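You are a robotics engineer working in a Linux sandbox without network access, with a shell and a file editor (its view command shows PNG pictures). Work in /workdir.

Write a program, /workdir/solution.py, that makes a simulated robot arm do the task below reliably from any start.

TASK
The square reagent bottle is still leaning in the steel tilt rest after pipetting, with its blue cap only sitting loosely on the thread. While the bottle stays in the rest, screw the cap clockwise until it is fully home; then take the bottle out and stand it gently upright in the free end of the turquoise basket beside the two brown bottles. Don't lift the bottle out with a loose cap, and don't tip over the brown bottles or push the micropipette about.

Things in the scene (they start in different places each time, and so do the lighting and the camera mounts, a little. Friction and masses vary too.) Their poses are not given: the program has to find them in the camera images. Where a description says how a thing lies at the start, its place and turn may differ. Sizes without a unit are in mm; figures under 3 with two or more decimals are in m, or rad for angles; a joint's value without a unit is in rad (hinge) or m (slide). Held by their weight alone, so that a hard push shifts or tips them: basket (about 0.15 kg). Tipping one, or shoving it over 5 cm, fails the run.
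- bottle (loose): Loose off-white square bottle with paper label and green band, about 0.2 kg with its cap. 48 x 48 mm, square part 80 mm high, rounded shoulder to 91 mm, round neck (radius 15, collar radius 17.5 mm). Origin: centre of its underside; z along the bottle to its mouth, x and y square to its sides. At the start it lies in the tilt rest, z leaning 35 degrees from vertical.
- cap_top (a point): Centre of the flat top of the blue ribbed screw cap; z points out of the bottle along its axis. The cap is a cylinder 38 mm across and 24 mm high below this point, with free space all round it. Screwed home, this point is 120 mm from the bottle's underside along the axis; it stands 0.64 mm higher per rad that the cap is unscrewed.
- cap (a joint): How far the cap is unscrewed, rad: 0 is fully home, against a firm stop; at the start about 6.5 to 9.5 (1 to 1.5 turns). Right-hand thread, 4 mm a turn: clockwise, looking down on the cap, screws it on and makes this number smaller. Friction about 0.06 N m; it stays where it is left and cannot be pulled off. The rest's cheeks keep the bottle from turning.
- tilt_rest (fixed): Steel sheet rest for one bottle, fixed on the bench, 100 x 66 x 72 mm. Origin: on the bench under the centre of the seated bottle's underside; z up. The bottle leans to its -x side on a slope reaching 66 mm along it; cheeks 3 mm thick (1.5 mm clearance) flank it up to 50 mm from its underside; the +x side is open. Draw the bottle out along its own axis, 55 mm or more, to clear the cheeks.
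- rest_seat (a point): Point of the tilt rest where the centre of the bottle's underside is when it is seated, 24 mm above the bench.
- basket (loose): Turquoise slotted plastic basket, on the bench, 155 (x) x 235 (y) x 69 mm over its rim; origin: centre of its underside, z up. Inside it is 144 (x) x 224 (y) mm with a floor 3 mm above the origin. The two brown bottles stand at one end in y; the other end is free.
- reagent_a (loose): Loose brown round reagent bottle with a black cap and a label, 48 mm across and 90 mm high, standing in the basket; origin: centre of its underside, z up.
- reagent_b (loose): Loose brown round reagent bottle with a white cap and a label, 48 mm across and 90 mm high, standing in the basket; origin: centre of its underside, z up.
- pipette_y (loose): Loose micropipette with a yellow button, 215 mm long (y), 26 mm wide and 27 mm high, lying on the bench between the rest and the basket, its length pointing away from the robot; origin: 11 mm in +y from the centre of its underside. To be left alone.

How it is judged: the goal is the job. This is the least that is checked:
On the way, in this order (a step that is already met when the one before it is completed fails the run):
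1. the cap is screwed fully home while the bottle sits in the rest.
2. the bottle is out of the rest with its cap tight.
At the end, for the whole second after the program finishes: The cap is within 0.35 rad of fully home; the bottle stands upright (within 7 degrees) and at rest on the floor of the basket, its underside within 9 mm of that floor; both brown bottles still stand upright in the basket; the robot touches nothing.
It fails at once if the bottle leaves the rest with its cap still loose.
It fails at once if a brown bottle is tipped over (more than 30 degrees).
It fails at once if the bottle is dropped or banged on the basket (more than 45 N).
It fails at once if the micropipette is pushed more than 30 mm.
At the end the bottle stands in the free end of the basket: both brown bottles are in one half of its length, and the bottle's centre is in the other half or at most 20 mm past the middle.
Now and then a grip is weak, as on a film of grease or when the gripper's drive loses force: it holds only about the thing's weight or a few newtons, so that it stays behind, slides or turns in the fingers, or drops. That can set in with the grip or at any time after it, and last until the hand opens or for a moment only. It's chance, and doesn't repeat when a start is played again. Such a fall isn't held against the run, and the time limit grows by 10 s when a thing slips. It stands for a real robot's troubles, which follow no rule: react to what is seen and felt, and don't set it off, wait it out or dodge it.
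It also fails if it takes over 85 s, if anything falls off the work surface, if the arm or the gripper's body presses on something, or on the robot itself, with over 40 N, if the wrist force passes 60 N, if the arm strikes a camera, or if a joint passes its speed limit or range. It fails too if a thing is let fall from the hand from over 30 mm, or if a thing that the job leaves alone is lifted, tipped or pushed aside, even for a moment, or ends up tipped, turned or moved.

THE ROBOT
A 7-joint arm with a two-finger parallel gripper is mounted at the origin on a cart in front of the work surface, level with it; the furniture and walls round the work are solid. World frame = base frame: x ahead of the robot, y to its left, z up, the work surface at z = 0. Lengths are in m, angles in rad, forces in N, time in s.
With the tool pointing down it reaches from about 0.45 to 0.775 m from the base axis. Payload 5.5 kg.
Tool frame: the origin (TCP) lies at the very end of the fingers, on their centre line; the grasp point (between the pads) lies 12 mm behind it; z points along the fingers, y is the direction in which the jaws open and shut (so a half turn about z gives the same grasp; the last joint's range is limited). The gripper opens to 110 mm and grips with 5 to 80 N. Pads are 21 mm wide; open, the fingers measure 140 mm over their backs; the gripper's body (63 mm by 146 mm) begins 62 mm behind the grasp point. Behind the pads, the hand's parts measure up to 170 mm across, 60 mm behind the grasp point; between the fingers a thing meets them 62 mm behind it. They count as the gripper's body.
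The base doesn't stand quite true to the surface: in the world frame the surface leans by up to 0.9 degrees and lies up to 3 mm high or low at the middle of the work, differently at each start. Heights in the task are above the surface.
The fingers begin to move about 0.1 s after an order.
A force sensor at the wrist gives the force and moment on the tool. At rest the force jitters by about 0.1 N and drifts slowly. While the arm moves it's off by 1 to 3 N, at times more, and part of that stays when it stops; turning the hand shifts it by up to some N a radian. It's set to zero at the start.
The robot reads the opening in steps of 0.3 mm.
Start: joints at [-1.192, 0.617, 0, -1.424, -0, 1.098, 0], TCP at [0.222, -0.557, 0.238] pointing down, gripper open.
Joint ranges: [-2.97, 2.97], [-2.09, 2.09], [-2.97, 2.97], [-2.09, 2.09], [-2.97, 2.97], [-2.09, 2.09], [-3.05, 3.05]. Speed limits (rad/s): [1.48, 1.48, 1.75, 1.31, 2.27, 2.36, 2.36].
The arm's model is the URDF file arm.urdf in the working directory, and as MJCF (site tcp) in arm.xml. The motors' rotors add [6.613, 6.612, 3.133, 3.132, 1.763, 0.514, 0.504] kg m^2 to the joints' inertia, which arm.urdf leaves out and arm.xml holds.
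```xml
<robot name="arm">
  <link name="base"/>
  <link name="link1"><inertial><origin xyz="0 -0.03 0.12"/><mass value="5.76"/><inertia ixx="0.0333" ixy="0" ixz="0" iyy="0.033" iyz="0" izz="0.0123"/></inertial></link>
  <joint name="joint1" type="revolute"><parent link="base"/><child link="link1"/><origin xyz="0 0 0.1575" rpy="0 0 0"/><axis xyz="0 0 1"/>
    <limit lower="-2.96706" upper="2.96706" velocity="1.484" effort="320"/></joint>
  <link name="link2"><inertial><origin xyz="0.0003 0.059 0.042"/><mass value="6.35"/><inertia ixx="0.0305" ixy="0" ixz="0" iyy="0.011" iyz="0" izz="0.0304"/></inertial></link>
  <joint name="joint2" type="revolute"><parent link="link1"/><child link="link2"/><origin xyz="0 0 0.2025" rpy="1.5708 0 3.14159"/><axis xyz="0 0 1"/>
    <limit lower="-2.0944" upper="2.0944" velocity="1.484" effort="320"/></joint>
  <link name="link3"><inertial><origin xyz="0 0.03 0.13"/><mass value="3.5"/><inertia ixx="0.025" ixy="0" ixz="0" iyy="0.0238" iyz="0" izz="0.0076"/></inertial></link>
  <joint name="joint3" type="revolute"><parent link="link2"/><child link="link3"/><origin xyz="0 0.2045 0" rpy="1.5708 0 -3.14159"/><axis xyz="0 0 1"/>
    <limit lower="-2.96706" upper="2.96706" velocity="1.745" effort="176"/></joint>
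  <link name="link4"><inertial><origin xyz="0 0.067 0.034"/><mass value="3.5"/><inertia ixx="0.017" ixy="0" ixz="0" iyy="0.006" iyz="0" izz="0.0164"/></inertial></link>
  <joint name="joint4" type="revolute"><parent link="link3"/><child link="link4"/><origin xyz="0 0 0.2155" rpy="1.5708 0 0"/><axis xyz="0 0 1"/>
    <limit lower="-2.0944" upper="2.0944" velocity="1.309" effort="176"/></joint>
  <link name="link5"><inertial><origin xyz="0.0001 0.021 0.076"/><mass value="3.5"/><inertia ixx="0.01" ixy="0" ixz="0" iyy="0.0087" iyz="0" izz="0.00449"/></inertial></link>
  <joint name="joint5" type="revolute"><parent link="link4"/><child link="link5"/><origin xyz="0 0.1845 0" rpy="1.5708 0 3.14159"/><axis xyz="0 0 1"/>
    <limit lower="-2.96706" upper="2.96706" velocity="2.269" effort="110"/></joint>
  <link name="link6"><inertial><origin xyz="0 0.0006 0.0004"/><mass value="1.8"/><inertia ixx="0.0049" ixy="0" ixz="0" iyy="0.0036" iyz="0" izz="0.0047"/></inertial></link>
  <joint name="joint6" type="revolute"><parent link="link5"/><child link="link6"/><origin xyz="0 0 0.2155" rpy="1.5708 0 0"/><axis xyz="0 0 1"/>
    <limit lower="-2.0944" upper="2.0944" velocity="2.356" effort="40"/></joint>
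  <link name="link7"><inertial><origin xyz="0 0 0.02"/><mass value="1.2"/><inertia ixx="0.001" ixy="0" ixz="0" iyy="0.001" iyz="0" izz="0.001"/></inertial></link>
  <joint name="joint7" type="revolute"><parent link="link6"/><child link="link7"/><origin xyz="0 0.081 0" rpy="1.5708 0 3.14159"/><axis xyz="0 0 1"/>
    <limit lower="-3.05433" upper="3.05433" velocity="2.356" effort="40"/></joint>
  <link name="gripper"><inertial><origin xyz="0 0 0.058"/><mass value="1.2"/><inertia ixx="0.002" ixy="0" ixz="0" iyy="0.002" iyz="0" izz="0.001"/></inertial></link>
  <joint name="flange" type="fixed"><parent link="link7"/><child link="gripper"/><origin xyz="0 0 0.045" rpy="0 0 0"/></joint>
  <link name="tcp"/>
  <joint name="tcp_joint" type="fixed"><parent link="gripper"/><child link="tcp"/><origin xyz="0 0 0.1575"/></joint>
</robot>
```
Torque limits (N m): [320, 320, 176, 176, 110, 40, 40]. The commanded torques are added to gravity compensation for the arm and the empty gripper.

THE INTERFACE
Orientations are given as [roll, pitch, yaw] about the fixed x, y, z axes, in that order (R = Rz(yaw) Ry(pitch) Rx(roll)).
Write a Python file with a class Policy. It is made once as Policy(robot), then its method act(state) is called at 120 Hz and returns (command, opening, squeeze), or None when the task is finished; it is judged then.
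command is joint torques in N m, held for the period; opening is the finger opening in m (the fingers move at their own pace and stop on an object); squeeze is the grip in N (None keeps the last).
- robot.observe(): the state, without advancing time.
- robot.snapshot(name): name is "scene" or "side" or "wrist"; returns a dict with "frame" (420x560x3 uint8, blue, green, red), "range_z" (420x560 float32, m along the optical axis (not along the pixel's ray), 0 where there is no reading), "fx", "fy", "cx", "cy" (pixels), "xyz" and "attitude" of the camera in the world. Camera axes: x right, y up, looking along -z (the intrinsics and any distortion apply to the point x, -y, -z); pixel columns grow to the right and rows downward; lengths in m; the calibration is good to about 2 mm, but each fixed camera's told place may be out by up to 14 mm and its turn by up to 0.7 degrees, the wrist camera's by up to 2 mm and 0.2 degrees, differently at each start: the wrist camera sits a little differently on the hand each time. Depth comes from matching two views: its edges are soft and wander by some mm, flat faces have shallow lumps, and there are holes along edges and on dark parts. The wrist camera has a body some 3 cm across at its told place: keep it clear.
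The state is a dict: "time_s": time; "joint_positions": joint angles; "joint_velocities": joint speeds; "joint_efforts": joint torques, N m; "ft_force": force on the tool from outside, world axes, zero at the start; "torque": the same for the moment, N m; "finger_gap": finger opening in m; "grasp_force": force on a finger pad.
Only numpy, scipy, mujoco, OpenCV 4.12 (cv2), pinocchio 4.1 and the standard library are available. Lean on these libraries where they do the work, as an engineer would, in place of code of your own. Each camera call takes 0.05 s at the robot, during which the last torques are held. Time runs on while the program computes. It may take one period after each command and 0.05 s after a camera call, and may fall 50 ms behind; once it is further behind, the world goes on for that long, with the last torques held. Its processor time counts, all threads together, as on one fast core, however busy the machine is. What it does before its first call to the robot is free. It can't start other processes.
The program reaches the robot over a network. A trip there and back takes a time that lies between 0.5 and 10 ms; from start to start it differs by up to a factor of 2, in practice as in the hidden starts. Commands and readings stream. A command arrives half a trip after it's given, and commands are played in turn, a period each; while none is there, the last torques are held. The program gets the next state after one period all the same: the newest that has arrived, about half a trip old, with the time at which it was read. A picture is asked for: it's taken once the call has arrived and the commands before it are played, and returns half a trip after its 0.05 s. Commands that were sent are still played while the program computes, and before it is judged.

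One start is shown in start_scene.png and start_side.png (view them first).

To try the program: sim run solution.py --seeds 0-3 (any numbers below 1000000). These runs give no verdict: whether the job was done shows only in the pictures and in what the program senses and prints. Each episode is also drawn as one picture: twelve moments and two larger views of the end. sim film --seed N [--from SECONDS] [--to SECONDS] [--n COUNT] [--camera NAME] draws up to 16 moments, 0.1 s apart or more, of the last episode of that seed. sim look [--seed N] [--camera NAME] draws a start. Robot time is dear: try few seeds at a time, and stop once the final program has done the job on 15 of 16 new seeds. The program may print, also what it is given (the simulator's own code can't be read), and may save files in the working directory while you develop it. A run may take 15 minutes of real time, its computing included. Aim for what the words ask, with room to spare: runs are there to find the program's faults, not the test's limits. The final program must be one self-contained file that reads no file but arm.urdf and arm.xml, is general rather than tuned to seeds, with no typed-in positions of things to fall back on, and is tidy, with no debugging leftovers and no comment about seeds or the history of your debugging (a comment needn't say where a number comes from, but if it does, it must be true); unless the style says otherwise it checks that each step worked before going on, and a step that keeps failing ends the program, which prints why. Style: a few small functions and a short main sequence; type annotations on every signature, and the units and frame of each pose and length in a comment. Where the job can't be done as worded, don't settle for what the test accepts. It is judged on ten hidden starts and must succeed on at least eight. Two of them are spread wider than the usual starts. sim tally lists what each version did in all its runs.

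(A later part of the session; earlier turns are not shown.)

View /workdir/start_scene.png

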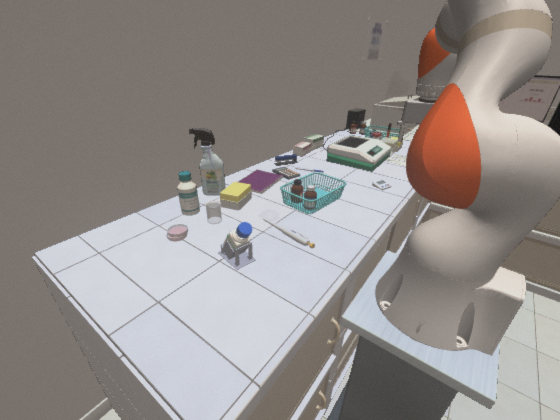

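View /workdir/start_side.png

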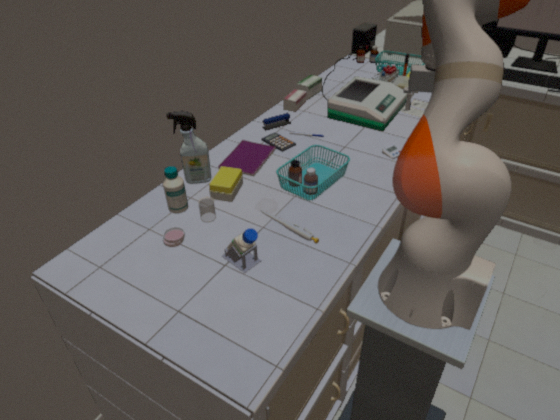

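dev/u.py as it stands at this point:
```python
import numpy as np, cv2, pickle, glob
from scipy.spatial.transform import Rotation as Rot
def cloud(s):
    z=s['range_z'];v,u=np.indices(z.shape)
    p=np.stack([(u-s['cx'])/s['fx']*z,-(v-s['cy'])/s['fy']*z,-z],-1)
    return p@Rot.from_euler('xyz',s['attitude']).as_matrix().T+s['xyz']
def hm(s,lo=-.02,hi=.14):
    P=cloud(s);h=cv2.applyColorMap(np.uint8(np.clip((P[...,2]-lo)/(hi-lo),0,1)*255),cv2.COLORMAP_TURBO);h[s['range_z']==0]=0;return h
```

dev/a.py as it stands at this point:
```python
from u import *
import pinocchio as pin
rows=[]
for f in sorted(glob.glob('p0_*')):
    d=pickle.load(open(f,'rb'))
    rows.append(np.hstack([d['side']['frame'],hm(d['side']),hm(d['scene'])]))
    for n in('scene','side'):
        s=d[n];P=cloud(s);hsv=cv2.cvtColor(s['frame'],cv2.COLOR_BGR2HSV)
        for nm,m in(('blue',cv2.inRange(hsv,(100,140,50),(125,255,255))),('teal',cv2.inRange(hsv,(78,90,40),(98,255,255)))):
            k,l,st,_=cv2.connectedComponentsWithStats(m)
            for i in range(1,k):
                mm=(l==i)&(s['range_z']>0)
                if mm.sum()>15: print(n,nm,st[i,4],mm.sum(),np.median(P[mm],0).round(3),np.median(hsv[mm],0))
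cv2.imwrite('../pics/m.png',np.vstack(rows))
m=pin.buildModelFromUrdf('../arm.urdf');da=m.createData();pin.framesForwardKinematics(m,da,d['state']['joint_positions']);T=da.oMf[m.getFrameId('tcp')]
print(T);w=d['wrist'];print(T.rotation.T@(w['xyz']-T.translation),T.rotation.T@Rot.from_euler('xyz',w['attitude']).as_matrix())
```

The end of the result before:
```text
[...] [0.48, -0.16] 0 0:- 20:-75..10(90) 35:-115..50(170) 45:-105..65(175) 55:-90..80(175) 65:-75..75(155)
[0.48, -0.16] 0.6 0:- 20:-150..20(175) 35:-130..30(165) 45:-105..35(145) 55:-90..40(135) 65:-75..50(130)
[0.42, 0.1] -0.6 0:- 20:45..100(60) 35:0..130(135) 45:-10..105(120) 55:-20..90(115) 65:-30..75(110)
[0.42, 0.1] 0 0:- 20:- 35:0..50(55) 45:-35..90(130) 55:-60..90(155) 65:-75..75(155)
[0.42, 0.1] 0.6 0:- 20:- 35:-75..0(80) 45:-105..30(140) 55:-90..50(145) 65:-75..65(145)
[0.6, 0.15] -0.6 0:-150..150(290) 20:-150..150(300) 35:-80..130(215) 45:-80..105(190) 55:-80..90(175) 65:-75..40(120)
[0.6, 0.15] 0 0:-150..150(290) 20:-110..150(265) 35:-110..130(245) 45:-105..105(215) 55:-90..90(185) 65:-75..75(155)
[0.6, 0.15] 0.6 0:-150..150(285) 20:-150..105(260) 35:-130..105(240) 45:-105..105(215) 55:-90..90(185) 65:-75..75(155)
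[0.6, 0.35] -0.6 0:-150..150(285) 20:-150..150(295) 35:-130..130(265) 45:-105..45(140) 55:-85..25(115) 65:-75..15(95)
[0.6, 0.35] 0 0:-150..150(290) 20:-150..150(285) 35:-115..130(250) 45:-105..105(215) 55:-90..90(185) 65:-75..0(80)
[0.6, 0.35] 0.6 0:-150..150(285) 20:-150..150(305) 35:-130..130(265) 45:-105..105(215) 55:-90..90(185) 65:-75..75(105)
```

```bash
cd /workdir; cat > dev/probe1.py <<'E'
import numpy as np, pickle, time, cv2, pinocchio as pin
from scipy.spatial.transform import Rotation as Rot
M=pin.buildModelFromUrdf('arm.urdf');M.armature[:]=[6.613, 6.612, 3.133, 3.132, 1.763, 0.514, 0.504];M.gravity.linear[:]=0;D=M.createData();F=M.getFrameId('tcp')
def fk(q):
    pin.framesForwardKinematics(M,D,q);return D.oMf[F].homogeneous.copy()
def ik(T):
    w=T[:3,3]-.2835*T[:3,2]-[0,0,.36];d=np.linalg.norm(w)
    c=(d*d-.42**2-.4**2)/(2*.42*.4)
    if abs(c)>1: return np.full(7,np.nan)
    e=np.arccos(c);q1=np.arctan2(w[1],w[0]);q2=np.arccos(w[2]/d)-np.arctan2(.4*np.sin(e),.42+.4*np.cos(e))
    a,b,g=(Rot.from_euler('ZY',[q1,q2+e]).inv()*Rot.from_matrix(T[:3,:3])).as_euler('ZYZ')
    return np.array([q1,q2,0,-e,a,b,g])
def cloud(s):
    z=s['range_z'];v,u=np.indices(z.shape)
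    p=np.stack([(u-s['cx'])/s['fx']*z,-(v-s['cy'])/s['fy']*z,-z],-1)
    return p@Rot.from_euler('xyz',s['attitude']).as_matrix().T+s['xyz']
CP=np.array([-.0773,-.0237,-.1373]);CD=np.array([.306,0,.952])
def view(p,dist,yaw,tilt):
    T=np.eye(4);T[:3,:3]=Rot.from_euler('ZY',[yaw,np.pi+tilt]).as_matrix();T[:3,3]=p-T[:3,:3]@(CP+dist*CD);return T
class Policy:
    def __init__(s, robot):
        s.r=robot;s.st=robot.observe();s.q=s.st['joint_positions'].copy();s.g=s.main();s.log=[];s.I=np.zeros(7)
    def tick(s,q,v,a):
        st=s.st;e=q-st['joint_positions']
        tau=pin.rnea(M,D,st['joint_positions'],v,a+225*e+26*(v-st['joint_velocities'])).copy()
        s.q=q;s.log.append((dict(st),q,v,tau));yield tau,.11,20
    def go(s,q1):
        if not np.all(abs(q1)<M.upperPositionLimit-.04): print('unreach',q1);return
        q0=s.q;d=q1-q0;T=max(.6,np.max(abs(d)/M.velocityLimit)*1.875/.7);n=int(T*120)
        for i in range(1,n+1):
            u=i/n;yield from s.tick(q0+d*(10*u**3-15*u**4+6*u**5),d*30*u*u*(1-u)**2/T,d*60*u*(1-u)*(1-2*u)/T/T)
        for i in range(40): yield from s.tick(q1,0*d,0*d)
    def main(s):
        sn=s.r.snapshot('side');P=cloud(sn);hsv=cv2.cvtColor(sn['frame'],cv2.COLOR_BGR2HSV)
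        ok=(sn['range_z']>0)&(P[...,0]<.75)&(abs(P[...,1])<.55)
        cap=np.median(P[ok&(cv2.inRange(hsv,(100,150,50),(125,255,255))>0)&(P[...,2]>.06)],0)
        bas=np.median(P[ok&(cv2.inRange(hsv,(80,90,40),(98,255,255))>0)],0)
        print(cap,bas);out=[sn];yaw=np.arctan2(cap[1],cap[0]);c=cap+[.02,0,-.03]
        for T in [view(bas,.42,np.arctan2(bas[1],bas[0]),0),view(c,.28,yaw,0),view(c,.24,yaw+1.,.3),view(c,.24,yaw-1.,.3),view(c,.26,yaw,.3),view(c,.22,yaw,-.1)]:
            yield from s.go(ik(T));print(s.st['time_s'],(fk(s.st['joint_positions'])-T)[:3,3].round(4),s.st['ft_force'].round(2),s.st['torque'].round(3))
            w=s.r.snapshot('wrist');w['q']=s.st['joint_positions'];out.append(w)
        t=time.process_time();q=s.st['joint_positions']
        yield np.zeros(7),.11,20
        while time.process_time()-t<.6: pass
        for i in range(4):
            yield from s.tick(s.q,np.zeros(7),np.zeros(7));print(s.st['time_s'],(s.st['joint_positions']-q).round(4))
        pickle.dump((out,s.log),open('dev/p1_%d.pkl'%(time.time()*1000),'wb'))
    def act(s,st):
        s.st=st;return next(s.g,None)
E
sim run dev/probe1.py --seeds 0-2; cd dev; cat > a.py <<'E'
from u import *
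for j,f in enumerate(sorted(glob.glob('p1_*'))):
    o,l=pickle.load(open(f,'rb'))
    im=[np.hstack([s['frame'],hm(s)]) for s in o[1:]]
    cv2.imwrite(f'../pics/m{j}.png',np.vstack([np.hstack(im[i:i+2]) for i in(0,2,4)]))
E
python a.py; python -c "import matplotlib"
```

View /workdir/pics/m0.png

```text
seed 0: ran (13.41 s, 0.32 s of it while the program computed)
  peaks (forces smoothed over 0.04 s; joint_speed as a share of its limit): {'wrist_N': 2.61, 'joint_speed': 0.7}
  printed:
    [ 0.47822324 -0.1635504   0.10173818] [ 0.41972059  0.29431618 -0.00389487]
    3.7083 [-0.  0.  0.] [-1.67 -1.3  -0.28] [-0.051  0.057 -0.025]
    5.7583 [0. 0. 0.] [-0.95 -0.1  -0.06] [-0.013  0.042 -0.008]
    6.9667 [-0.  0. -0.] [-1.65 -1.15  0.37] [ 0.236 -0.287 -0.027]
    8.9667 [0. 0. 0.] [-0.05 -0.    0.35] [-0.426 -0.099  0.011]
    10.1667 [0. 0. 0.] [-1.19 -0.26  0.38] [-0.163 -0.374 -0.005]
    11.7 [-0. -0.  0.] [-1.06 -0.2  -0.26] [ 0.058  0.172 -0.011]
    12.0833 [-0.0002 -0.0004  0.0005 -0.0002 -0.0003 -0.      0.    ]
    12.0917 [-0.0002 -0.0004  0.0005 -0.0002 -0.0003 -0.      0.    ]
    12.1 [-0.0002 -0.0004  0.0005 -0.0002 -0.0003 -0.      0.    ]
    12.1083 [-0.0002 -0.0004  0.0004 -0.0002 -0.0003 -0.      0.    ]
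seed 1: ran (11.66 s, 0.31 s of it while the program computed)
  peaks (forces smoothed over 0.04 s; joint_speed as a share of its limit): {'wrist_N': 2.79, 'joint_speed': 0.7}
  printed:
    [0.34780416 0.29558    0.11935057] [ 0.51218508 -0.09462884  0.00679096]
    2.275 [0. 0. 0.] [ 0.46  0.67 -0.04] [-0.006 -0.004 -0.01 ]
    4.225 [-0.  0.  0.] [ 0.08  1.48 -0.17] [ 0.019 -0.011 -0.019]
    5.4 [-0.  0.  0.] [-0.76  1.67 -0.13] [ 0.432  0.069 -0.021]
    7.3417 [ 0. -0. -0.] [ 0.49  0.74 -0.25] [-0.124 -0.438 -0.02 ]
    8.5 [0. 0. 0.] [ 0.18  1.53 -0.27] [ 0.279 -0.335 -0.029]
    9.9583 [ 0. -0. -0.] [-0.02  1.52  0.32] [-0.074  0.112 -0.023]
    10.3333 [-0.0001 -0.0004  0.0007  0.0008  0.0002  0.     -0.0001]
    10.3417 [-0.0001 -0.0004  0.0007  0.0008  0.0002  0.     -0.0001]
    10.35 [-0.0001 -0.0004  0.0007  0.0008  0.0002  0.     -0.0001]
    10.3583 [-0.0001 -0.0004  0.0006  0.0008  0.0002  0.     -0.0001]
seed 2: ran (12.9 s, 0.32 s of it while the program computed)
  peaks (forces smoothed over 0.04 s; joint_speed as a share of its limit): {'wrist_N': 2.68, 'joint_speed': 0.7}
  printed:
    [ 0.35269416 -0.28282216  0.10953208] [0.54430039 0.21562354 0.01133908]
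    3.275 [ 0. -0.  0.] [-0.14  0.11 -0.36] [-0.003 -0.006  0.002]
    5.4833 [ 0. -0. -0.] [ 0.08  0.32 -0.04] [ 0.004 -0.009 -0.   ]
    6.6667 [-0.  0. -0.] [-0.15  0.07 -0.07] [ 0.13  -0.417 -0.006]
    8.5917 [-0.  0. -0.] [ 0.01 -0.23 -0.24] [-0.433  0.042 -0.007]
    9.75 [-0.  0. -0.] [-0.04 -0.12 -0.04] [-0.281 -0.34  -0.   ]
    11.1917 [ 0. -0.  0.] [ 0.21 -0.13  0.16] [0.1   0.11  0.004]
    11.575 [-0.0004 -0.0001 -0.0007 -0.0009 -0.0007 -0.0002  0.0001]
    11.5833 [-0.0004 -0.0001 -0.0007 -0.0009 -0.0007 -0.0002  0.0001]
    11.5917 [-0.0004 -0.0001 -0.0007 -0.0009 -0.0007 -0.0002  0.0001]
    11.6 [-0.0004 -0.0001 -0.0007 -0.0008 -0.0007 -0.0002  0.0001]
seed 0 drawn, picture: /workdir/pics/film_6_0.png
seed 1 drawn, picture: /workdir/pics/film_6_1.png
seed 2 drawn, picture: /workdir/pics/film_6_2.png
3 run
Traceback (most recent call last):
  File "<string>", line 1, in <module>
    import matplotlib
ModuleNotFoundError: No module named 'matplotlib'
```

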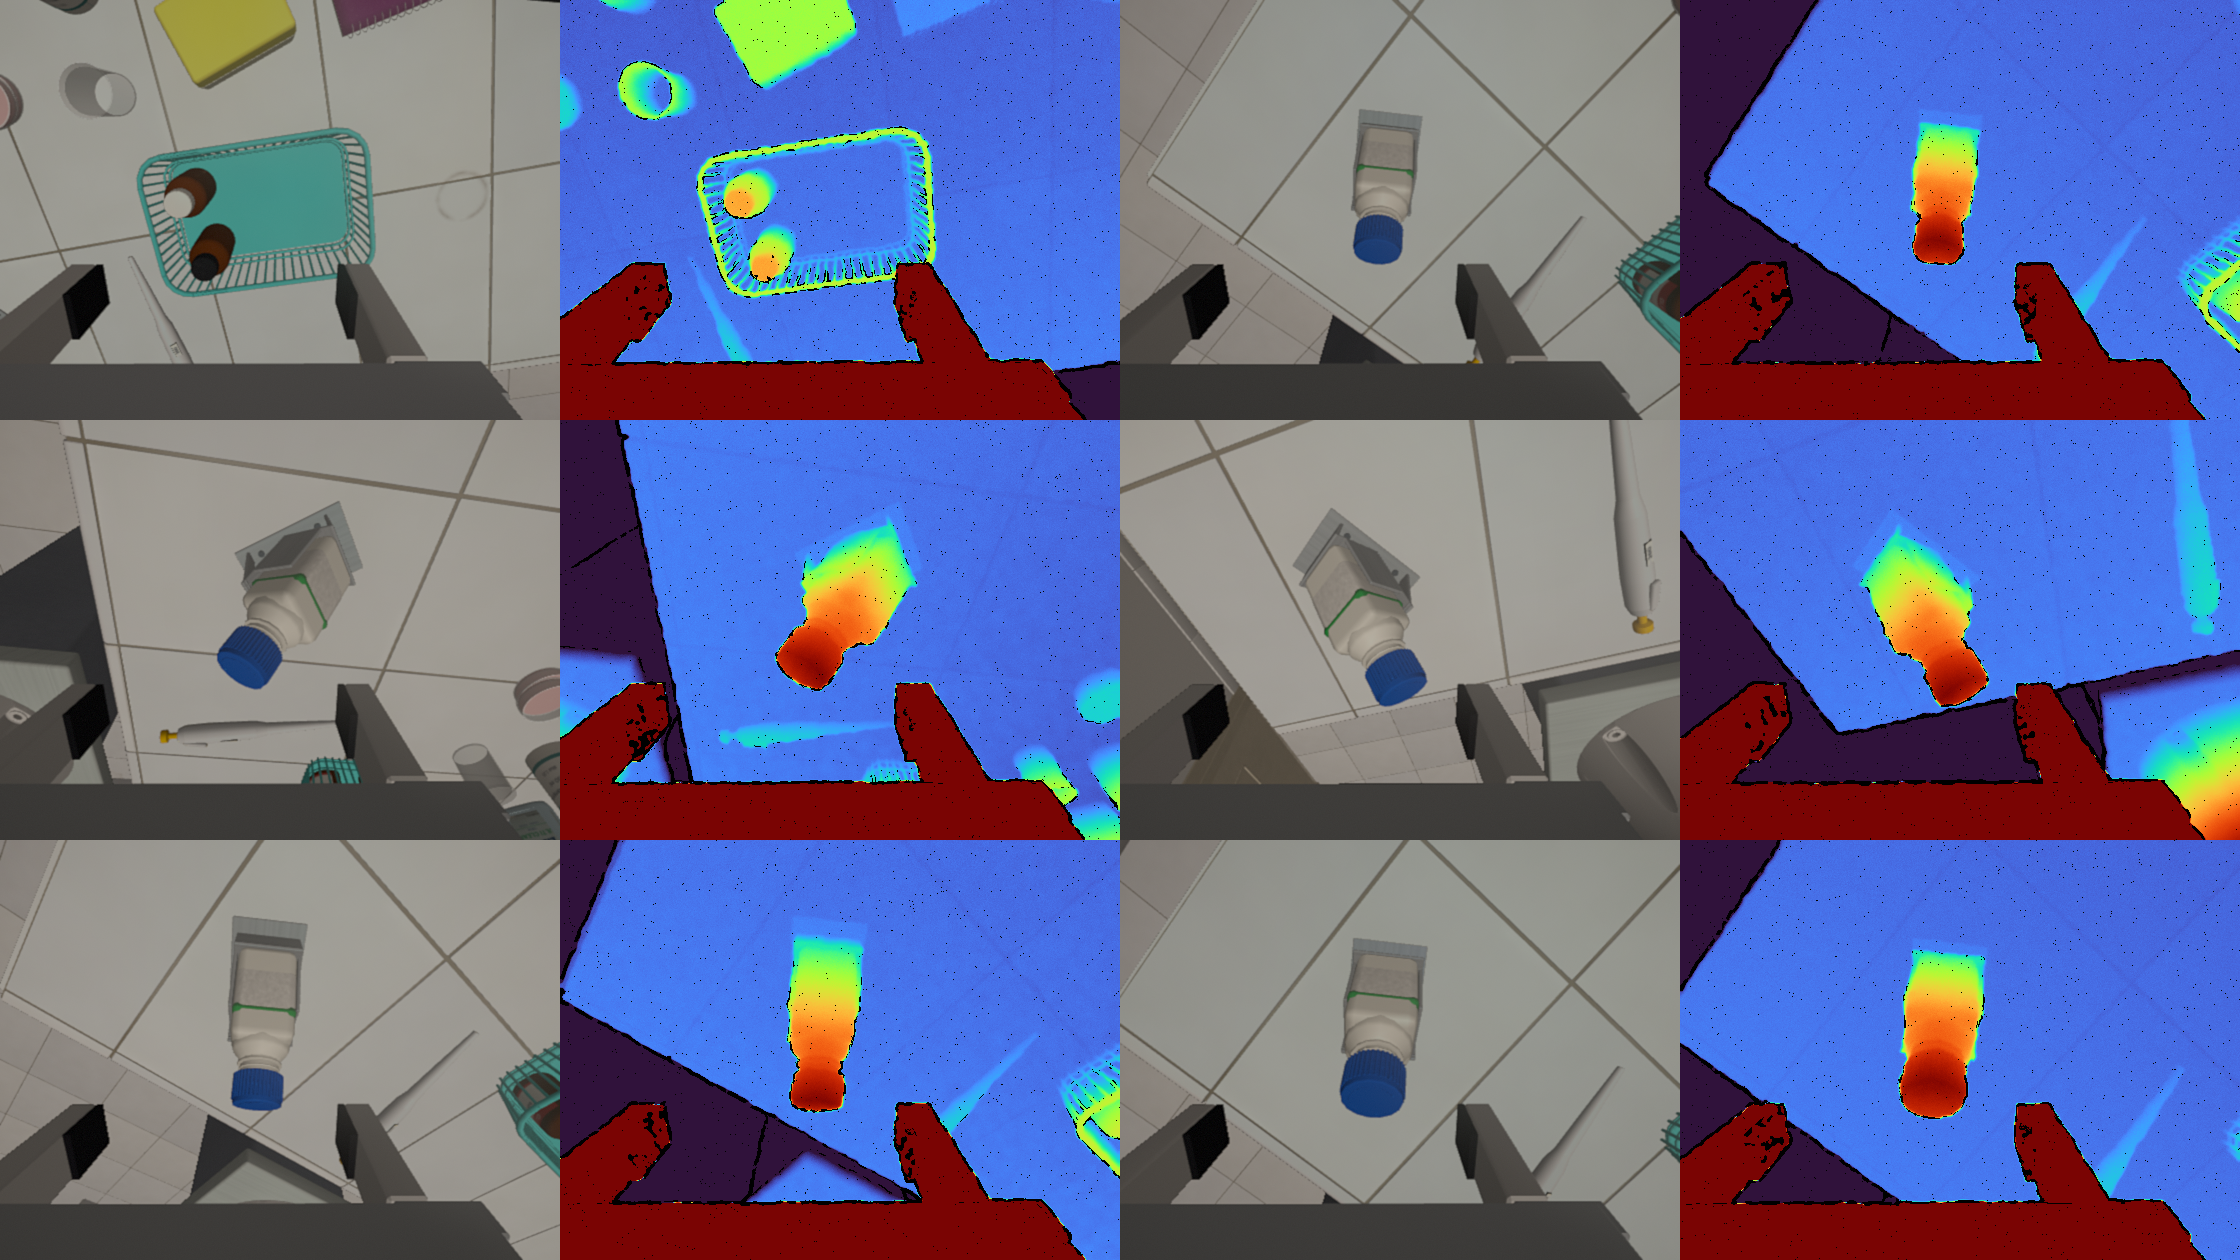

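```bash
cd /workdir; cat > dev/b.py <<'E'
import sys;sys.path.insert(0,'dev')
from u import *
from probe1 import fk,M,D,pin
np.set_printoptions(precision=3,suppress=True,linewidth=170)
for f in sorted(glob.glob('dev/p1_*')):
    o,l=pickle.load(open(f,'rb'))
    q=np.array([x[0]['joint_positions'] for x in l]);qr=np.array([x[1] for x in l]);v=np.array([x[2] for x in l]);tau=np.array([x[3] for x in l])
    vm=np.array([x[0]['joint_velocities'] for x in l]);t=np.array([x[0]['time_s'] for x in l])
    Fo=np.array([x[0]['ft_force'] for x in l]);To=np.array([x[0]['torque'] for x in l]);T=np.array([fk(x) for x in q])
    z=T[:,:3,2];g=np.cross(z,[0,0,-1])
    k=np.linalg.lstsq(g.reshape(-1,1),To.ravel(),rcond=None)[0];r=To-g*k
    print('k',k,'res',r.std(0),abs(r).max(0),'F',Fo.std(0),abs(Fo).max(0))
    X=np.stack([g.ravel(),np.cross(z,Fo).ravel()],1);k=np.linalg.lstsq(X,To.ravel(),rcond=None)[0];r=To-(X@k).reshape(-1,3);print(k,r.std(0))
    print('maxerr',abs(q-qr).max(0))
    a=np.gradient(v,axis=0)*120
    res=tau-np.array([pin.rnea(M,D,qr[i],v[i],a[i]).copy() for i in range(len(q))])
    for j in range(7):
        X=np.stack([np.sign(v[:,j])*(abs(v[:,j])>.02),v[:,j],a[:,j]],1);print(j,np.linalg.lstsq(X,res[:,j],rcond=None)[0],end=' ')
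    print()
    if f==sorted(glob.glob('dev/p1_*'))[0]:
      for i in range(450,900,12): print(round(t[i],2),Fo[i],To[i],r[i],(T[i]-fk(qr[i]))[:3,3]*1e3)
E
python dev/b.py
```

```bash
cd /workdir; cat > dev/c.py <<'E'
import sys;sys.path.insert(0,'dev')
from u import *
from scipy.optimize import least_squares
np.set_printoptions(precision=2,suppress=True,linewidth=170)
def box(a,b,r=0):
    d=np.stack([a,b],-1)+r;return np.linalg.norm(np.maximum(d,0),axis=-1)+np.minimum(d.max(-1),0)-r
def capd(p): return box(np.hypot(p[:,0],p[:,1])-.019,abs(p[:,2]+.012)-.012,.002)
def bodyd(p): return box(abs(p[:,0])-.024,abs(p[:,1])-.024,.006)
def fit(views,x0,free=True):
    C=[];B=[]
    for s in views:
        P=cloud(s);hsv=cv2.cvtColor(s['frame'],cv2.COLOR_BGR2HSV);z=s['range_z']
        sm=(cv2.dilate(z,np.ones((5,5)))-z<.008)&(z>0)
        blue=cv2.erode(cv2.inRange(hsv,(100,130,30),(125,255,255)),np.ones((3,3)))>0
        C.append(P[blue&sm]);B.append(P[sm&~blue&(P[...,2]>.03)&(np.linalg.norm(P-x0[:3],axis=-1)<.13)])
    C=np.vstack(C)[::3];B=np.vstack(B)[::4];x=x0.copy()
    def loc(x,P): return (P-x[:3])@Rot.from_euler('ZYZ',x[3:]).as_matrix()
    for it in range(3):
        p=loc(x,B);b=B[(p[:,2]<-.048)&(p[:,2]>-.118)&(abs(bodyd(p))<[.015,.006,.004][it])&((p[:,2]>-.072)|((p[:,0]>.01)&(abs(p[:,1])<.02)))]
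        r=least_squares(lambda x:np.r_[capd(loc(x,C)),bodyd(loc(x,b))],x,loss='soft_l1',f_scale=.001,x_scale=[.01]*3+[.2]*3);x=r.x
    return x,r.fun[:len(C)].std(),r.fun[len(C):].std(),loc(x,C),loc(x,B)
for j,f in enumerate(sorted(glob.glob('dev/p1_*'))):
    o,l=pickle.load(open(f,'rb'))
    s=o[2];P=cloud(s);hsv=cv2.cvtColor(s['frame'],cv2.COLOR_BGR2HSV);c=np.median(P[(cv2.inRange(hsv,(100,130,30),(125,255,255))>0)&(s['range_z']>0)],0)
    x0=np.r_[c,0,-.61,0];x0=fit(o[2:],x0)[0]
    for vs in([2],[3],[4],[5],[6],[3,4],[2,3,4,5,6]):
        x,a,b,pc,pb=fit([o[i] for i in vs],x0);print(vs,x[:3]*1e3,np.degrees(x[3:]),round(a*1e3,2),round(b*1e3,2))
    if j==0:
        im=np.zeros((800,1500,3),np.uint8)
        for p,col in((pb,(200,200,200)),(pc,(255,128,0))):
            for k,(i1,i2,m) in enumerate(((0,2,abs(p[:,1])<.008),(1,2,abs(p[:,0])<.012),(0,1,(abs(p[:,2]+.06)<.01)|(abs(p[:,2]+.014)<.006)))):
                u=(p[m,i1]*5000+250+500*k).astype(int);v=(-p[m,i2]*5000+(60 if i2==2 else 400)).astype(int);ok=(u>=0)&(u<1500)&(v>=0)&(v<800);im[v[ok],u[ok]]=col
        for k in range(2):
            cv2.rectangle(im,(250+500*k-95,60),(250+500*k+95,180),(0,0,255));cv2.rectangle(im,(250+500*k-120,285),(250+500*k+120,685),(0,0,255))
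        cv2.circle(im,(1250,400),95,(0,0,255));cv2.rectangle(im,(1130,280),(1370,520),(0,0,255))
        cv2.imwrite('pics/m.png',im)
E
python dev/c.py
```

View /workdir/pics/m.png

```text
k [1.559] res [0.064 0.048 0.01 ] [0.184 0.142 0.054] F [1.266 1.558 1.161] [6.107 6.144 4.77 ]
[1.454 0.024] [0.041 0.038 0.011]
maxerr [0.002 0.001 0.001 0.002 0.002 0.004 0.006]
0 [ 0.114  3.821 -0.066] 1 [ 0.047  3.472 -0.056] 2 [    0.     8604.14  -4007.633] 3 [ 0.021  1.817 -0.034] 4 [ 0.069  0.874 -0.02 ] 5 [ 0.004  0.444 -0.008] 6 [ 0.017  0.398 -0.005] 
3.85 [-0.239  2.015 -0.437] [ 0.032  0.026 -0.012] [-0.017  0.02  -0.012] [ 0.129 -0.085  0.028]
3.95 [-0.013  1.371 -0.249] [ 0.014 -0.005 -0.016] [-0.02  -0.005 -0.016] [ 0.066 -0.09  -0.007]
4.05 [ 0.022  1.542 -0.068] [ 0.001 -0.003 -0.026] [-0.036 -0.002 -0.026] [ 0.018 -0.027  0.   ]
4.15 [ 0.119  1.376 -0.155] [-0.002  0.008 -0.034] [-0.036  0.01  -0.034] [ 0.005 -0.007  0.009]
4.3 [0.491 1.211 0.279] [-0.004 -0.019 -0.036] [-0.034 -0.007 -0.036] [0.008 0.001 0.027]
4.4 [0.349 1.147 2.592] [-0.005 -0.038 -0.041] [-0.048 -0.028 -0.041] [0.051 0.001 0.062]
4.5 [0.289 1.958 2.099] [ 0.04  -0.03  -0.044] [-0.072 -0.018 -0.044] [0.037 0.047 0.065]
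4.6 [1.949 0.349 2.183] [ 0.147 -0.016 -0.034] [-0.008  0.035 -0.039] [0.039 0.11  0.061]
4.7 [ 1.469 -0.387 -2.152] [ 0.272  0.02  -0.011] [ 0.02   0.046 -0.017] [-0.004  0.177  0.028]
4.8 [-1.427  1.901 -0.053] [ 0.396  0.053 -0.003] [ 0.009 -0.01   0.004] [-0.056  0.195  0.004]
4.9 [-1.355  2.612 -1.31 ] [0.46  0.081 0.003] [-0.01   0.001  0.01 ] [-0.075  0.173  0.001]
5.0 [-1.437  1.702 -0.301] [ 0.458  0.071 -0.006] [-0.007 -0.019  0.003] [-0.031  0.098  0.003]
5.1 [-0.619  1.828 -0.135] [ 0.439  0.05  -0.007] [-0.03  -0.022 -0.004] [0.012 0.039 0.026]
5.2 [-0.785  1.786 -0.024] [ 0.434  0.06  -0.016] [-0.033 -0.016 -0.012] [0.005 0.022 0.012]
5.3 [-0.765  1.611 -0.091] [ 0.426  0.06  -0.018] [-0.038 -0.015 -0.014] [-0.017  0.011 -0.005]
5.4 [-0.756  1.667 -0.133] [ 0.432  0.069 -0.021] [-0.033 -0.006 -0.017] [-0.     0.017  0.007]
5.55 [-0.501  1.716  0.253] [ 0.446  0.071 -0.013] [-0.017  0.005 -0.011] [-0.023  0.008  0.035]
5.65 [-0.48   1.955 -0.919] [ 0.441  0.055 -0.018] [-0.031 -0.002 -0.016] [-0.007 -0.006  0.028]
5.75 [-1.18   4.029 -0.803] [ 0.432  0.056 -0.015] [-0.077  0.008 -0.008] [ 0.008 -0.01   0.029]
5.85 [-1.231  2.146 -0.462] [ 0.418  0.007 -0.026] [-0.024 -0.004 -0.017] [ 0.006 -0.019  0.011]
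5.95 [-2.383  2.139 -0.986] [ 0.383 -0.052 -0.028] [-0.03  -0.037 -0.011] [ 0.019 -0.031  0.017]
6.05 [0.077 0.154 1.531] [ 0.337 -0.116 -0.024] [ 0.029  0.012 -0.024] [ 0.032 -0.052  0.025]
6.15 [ 0.731  2.411 -0.561] [ 0.263 -0.19  -0.03 ] [-0.053  0.022 -0.025] [ 0.009 -0.087  0.005]
6.25 [0.228 3.156 1.361] [ 0.211 -0.267 -0.033] [-0.049 -0.015 -0.021] [ 0.001 -0.133 -0.022]
6.35 [-0.795  1.425 -1.247] [ 0.124 -0.315 -0.02 ] [-0.03  -0.024 -0.012] [-0.02  -0.16  -0.051]
6.45 [ 1.742  0.743 -1.616] [ 0.042 -0.379 -0.027] [-0.024  0.017 -0.024] [-0.037 -0.145 -0.059]
6.55 [0.259 2.365 0.957] [-0.021 -0.412 -0.025] [-0.062 -0.038 -0.01 ] [-0.039 -0.129 -0.059]
6.65 [ 0.948 -0.887 -0.21 ] [-0.074 -0.436 -0.024] [ 0.013 -0.019 -0.029] [-0.042 -0.117 -0.066]
6.75 [1.611 0.268 0.265] [-0.126 -0.44  -0.025] [-0.032 -0.    -0.02 ] [-0.036 -0.102 -0.063]
6.85 [ 0.862  0.996 -0.891] [-0.133 -0.449 -0.023] [-0.036 -0.014 -0.014] [-0.043 -0.062 -0.044]
6.95 [ 0.27   0.726 -0.196] [-0.128 -0.432 -0.011] [-0.02  -0.014 -0.006] [-0.043 -0.04  -0.037]
7.05 [ 0.737  0.652 -0.305] [-0.122 -0.411 -0.02 ] [-0.012  0.019 -0.014] [-0.039 -0.007 -0.013]
7.15 [ 0.534  0.735 -0.139] [-0.137 -0.429 -0.014] [-0.028 -0.004 -0.008] [-0.007  0.001  0.004]
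7.25 [ 0.457  0.619 -0.321] [-0.131 -0.414 -0.017] [-0.02   0.01  -0.011] [ 0.007 -0.021 -0.006]
7.4 [ 0.608  0.389 -0.201] [-0.134 -0.424 -0.012] [-0.018  0.002 -0.008] [ 0.003 -0.028  0.006]
7.5 [ 1.051 -1.358  0.459] [-0.199 -0.463 -0.022] [-0.053 -0.03  -0.03 ] [ 0.047 -0.056 -0.009]
7.6 [ 0.774 -0.701 -0.979] [-0.138 -0.469 -0.026] [-0.049 -0.033 -0.029] [ 0.07  -0.003 -0.018]
7.7 [ 0.008 -1.127  0.228] [-0.036 -0.441 -0.015] [-0.017 -0.036 -0.023] [ 0.072  0.069 -0.054]
k [1.544] res [0.06  0.045 0.008] [0.174 0.125 0.033] F [1.352 1.591 1.122] [6.345 6.09  5.724]
[1.495 0.024] [0.04  0.038 0.011]
maxerr [0.002 0.001 0.001 0.002 0.001 0.004 0.005]
0 [ 0.056  3.967 -0.053] 1 [ 0.048  3.525 -0.059] 2 [    0.      676.82  -1315.279] 3 [ 0.015  1.852 -0.032] 4 [ 0.037  0.937 -0.021] 5 [ 0.004  0.442 -0.008] 6 [ 0.014  0.399 -0.006] 
k [1.427] res [0.05  0.04  0.008] [0.182 0.143 0.048] F [1.256 1.306 0.984] [5.482 5.878 4.353]
[1.488 0.024] [0.04  0.031 0.009]
maxerr [0.002 0.001 0.001 0.002 0.001 0.004 0.005]
0 [ 0.038  4.004 -0.055] 1 [ 0.038  3.562 -0.043] 2 [    0.      397.4   -1097.412] 3 [ 0.018  1.834 -0.036] 4 [ 0.035  0.944 -0.021] 5 [ 0.003  0.446 -0.008] 6 [ 0.017  0.398 -0.006]
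```

```text
[2] [344.4  291.64 129.06] [ 36.37 -34.18  -2.56] 0.66 0.75
[3] [346.32 290.1  129.59] [ 34.05 -34.29  -0.44] 0.58 0.83
[4] [344.93 294.22 129.52] [ 34.44 -34.15  -0.94] 0.58 0.8
[5] [345.06 291.48 129.33] [ 37.05 -34.26  -2.73] 0.65 0.72
[6] [344.47 291.51 128.78] [ 35.42 -34.25  -1.77] 0.54 0.82
[3, 4] [345.41 291.23 129.08] [ 33.74 -34.71  -0.86] 1.06 1.24
[2, 3, 4, 5, 6] [344.81 291.6  129.03] [ 33.24 -34.39  -0.44] 0.86 1.18
[2] [ 327.31 -297.21  122.62] [-35.54 -34.75  -0.83] 0.59 0.71
[3] [ 327.98 -300.76  123.42] [-35.42 -34.52  -0.96] 28.82 0.7
[4] [ 330.06 -295.06  123.58] [-36.31 -34.45  -0.88] 0.54 0.76
[5] [ 327.58 -297.74  123.15] [-33.78 -34.67  -2.29] 0.65 0.68
[6] [ 327.56 -297.29  122.3 ] [-36.97 -34.63   0.43] 0.56 0.67
[3, 4] [ 329.26 -296.01  122.93] [-41.09 -35.05   1.51] 18.27 1.45
[2, 3, 4, 5, 6] [ 328.04 -296.96  122.73] [-38.93 -34.82   0.71] 11.75 1.22
[2] [ 472.57 -173.66  128.16] [-15.72 -34.64  -0.27] 0.57 0.8
[3] [ 474.11 -176.67  129.22] [-14.47 -34.59  -0.7 ] 0.6 0.79
[4] [ 474.11 -171.05  129.12] [-14.69 -34.69  -0.64] 0.59 0.75
[5] [ 472.91 -174.36  128.48] [-12.67 -34.68  -2.47] 0.59 0.69
[6] [ 472.72 -173.97  128.1 ] [-13.77 -34.63  -1.24] 0.54 0.71
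[3, 4] [ 473.66 -172.23  128.48] [-18.89 -35.28   1.45] 1.34 1.46
[2, 3, 4, 5, 6] [ 473.   -173.55  128.32] [-16.42 -34.85  -0.25] 1.0 1.28
```

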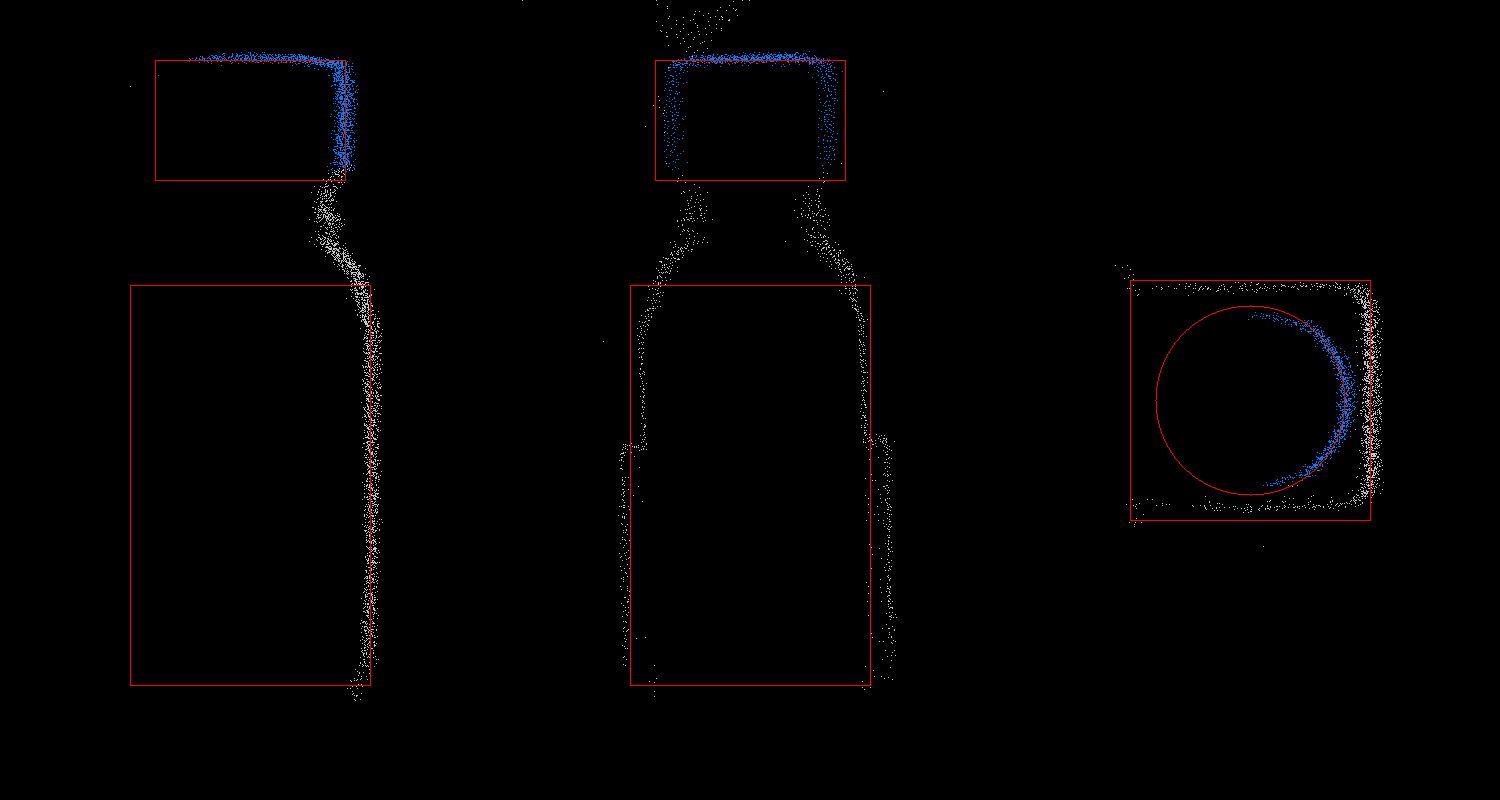

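```bash
cd /workdir; cat > dev/c.py <<'E'
import sys;sys.path.insert(0,'dev')
from u import *
from scipy.optimize import least_squares
np.set_printoptions(precision=2,suppress=True,linewidth=170)
def box(a,b,r=0):
    d=np.stack([a,b],-1)+r;return np.linalg.norm(np.maximum(d,0),axis=-1)+np.minimum(d.max(-1),0)-r
def capd(p): return box(np.hypot(p[:,0],p[:,1])-.019,abs(p[:,2]+.012)-.012,.002)
def bodyd(p): return box(abs(p[:,0])-.024,abs(p[:,1])-.024,.006)
def fit(views,x0):
    V=[]
    for s in views:
        P=cloud(s);hsv=cv2.cvtColor(s['frame'],cv2.COLOR_BGR2HSV);z=s['range_z']
        sm=(cv2.dilate(z,np.ones((5,5)))-z<.008)&(z>0)&(np.linalg.norm(P-x0[:3],axis=-1)<.13)
        blue=cv2.erode(cv2.inRange(hsv,(100,130,30),(125,255,255)),np.ones((3,3)))>0
        V.append((P[blue&sm][::3],P[sm&~blue&(P[...,2]>.03)][::4],Rot.from_euler('xyz',s['attitude']).as_matrix()))
    x=np.r_[x0[:6],0,0,0]
    def loc(x,P,R): return (P+R@x[6:]-x[:3])@Rot.from_euler('ZYZ',x[3:6]).as_matrix()
    for it in range(3):
        W=[]
        for C,B,R in V:
            p=loc(x,B,R);W.append((C,B[(p[:,2]<-.052)&(p[:,2]>-.112)&(abs(bodyd(p))<[.015,.006,.003][it])&((p[:,2]>-.070)|((p[:,0]>.01)&(abs(p[:,1])<.02)))],R))
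        r=least_squares(lambda x:np.concatenate([np.r_[capd(loc(x,C,R)),bodyd(loc(x,b,R))] for C,b,R in W]+[x[6:]*.5]),x,loss='soft_l1',f_scale=.001,x_scale=[.01]*3+[.2]*3+[.01]*3);x=r.x
    return x,r.fun.std()
for j,f in enumerate(sorted(glob.glob('dev/p1_*'))):
    o,l=pickle.load(open(f,'rb'))
    s=o[2];P=cloud(s);hsv=cv2.cvtColor(s['frame'],cv2.COLOR_BGR2HSV);c=np.median(P[(cv2.inRange(hsv,(100,130,30),(125,255,255))>0)&(s['range_z']>0)],0)
    x0=np.r_[c,0,-.61,0];x0=fit(o[2:],x0)[0]
    for vs in([3,4],[2,3,4],[3,4,6],[2,3,4,5,6]):
        x,a=fit([o[i] for i in vs],x0);print(vs,x[:3]*1e3,np.degrees(x[3:6]),x[6:]*1e3,round(a*1e3,2))
    for s in o[1:]:
        P=cloud(s)[s['range_z']>0];P=P[(abs(P[:,2])<.015)];A=np.c_[P[:,:2]-x[:2],np.ones(len(P))];k=np.linalg.lstsq(A,P[:,2],rcond=None)[0]
        for _ in range(4): m=abs(A@k-P[:,2])<.002;k=np.linalg.lstsq(A[m],P[m,2],rcond=None)[0]
        print('   plane',np.degrees(k[:2]),round(k[2]*1e3,2),end='')
    print()
E
python dev/c.py
```

```text
[3, 4] [346.95 292.63 129.35] [ 34.39 -34.26  -0.88] [0.81 2.07 1.17] 0.57
[2, 3, 4] [346.95 292.67 128.7 ] [ 34.32 -34.21  -0.94] [0.83 2.51 0.57] 0.59
[3, 4, 6] [346.89 292.6  129.04] [ 34.4  -34.25  -0.96] [0.82 2.3  0.81] 0.56
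[2, 3, 4, 5, 6] [346.93 292.62 128.91] [ 34.4  -34.21  -0.98] [0.82 2.38 0.68] 0.59
   plane [-0.79  0.  ] 3.27   plane [-0.78 -0.08] 2.5   plane [-0.76 -0.12] 3.17   plane [-0.67 -0.03] 3.1   plane [-0.75 -0.06] 3.16   plane [-0.79 -0.08] 2.28
[3, 4] [ 330.68 -298.46  123.02] [-35.9  -34.58  -0.94] [-1.11  2.86  1.4 ] 0.59
[2, 3, 4] [ 330.59 -298.4   123.12] [-35.93 -34.65  -0.79] [-1.11  2.79  1.45] 0.59
[3, 4, 6] [ 330.64 -298.44  123.18] [-35.91 -34.61  -0.65] [-1.12  2.76  1.52] 0.58
[2, 3, 4, 5, 6] [ 330.61 -298.41  123.  ] [-35.94 -34.65  -0.65] [-1.12  2.81  1.34] 0.6
   plane [0.17 0.49] -1.93   plane [0.07 0.49] -2.64   plane [0.25 0.47] -1.9   plane [0.06 0.53] -1.96   plane [0.09 0.44] -1.79   plane [0.1  0.47] -2.99
[3, 4] [ 475.87 -173.82  128.73] [-14.67 -34.69  -0.54] [-1.04  2.72  1.37] 0.58
[2, 3, 4] [ 475.92 -173.83  128.16] [-14.68 -34.66  -0.59] [-1.04  3.05  0.91] 0.58
[3, 4, 6] [ 475.86 -173.83  129.02] [-14.67 -34.65  -0.54] [-1.04  2.61  1.52] 0.56
[2, 3, 4, 5, 6] [ 475.87 -173.86  128.92] [-14.64 -34.63  -0.66] [-1.05  2.67  1.49] 0.58
   plane [-0.17  0.57] 0.76   plane [-0.04  0.63] 1.77   plane [-0.16  0.59] 2.83   plane [0.1  0.54] 2.7   plane [-0.05  0.62] 2.73   plane [-0.04  0.61] 1.69
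```

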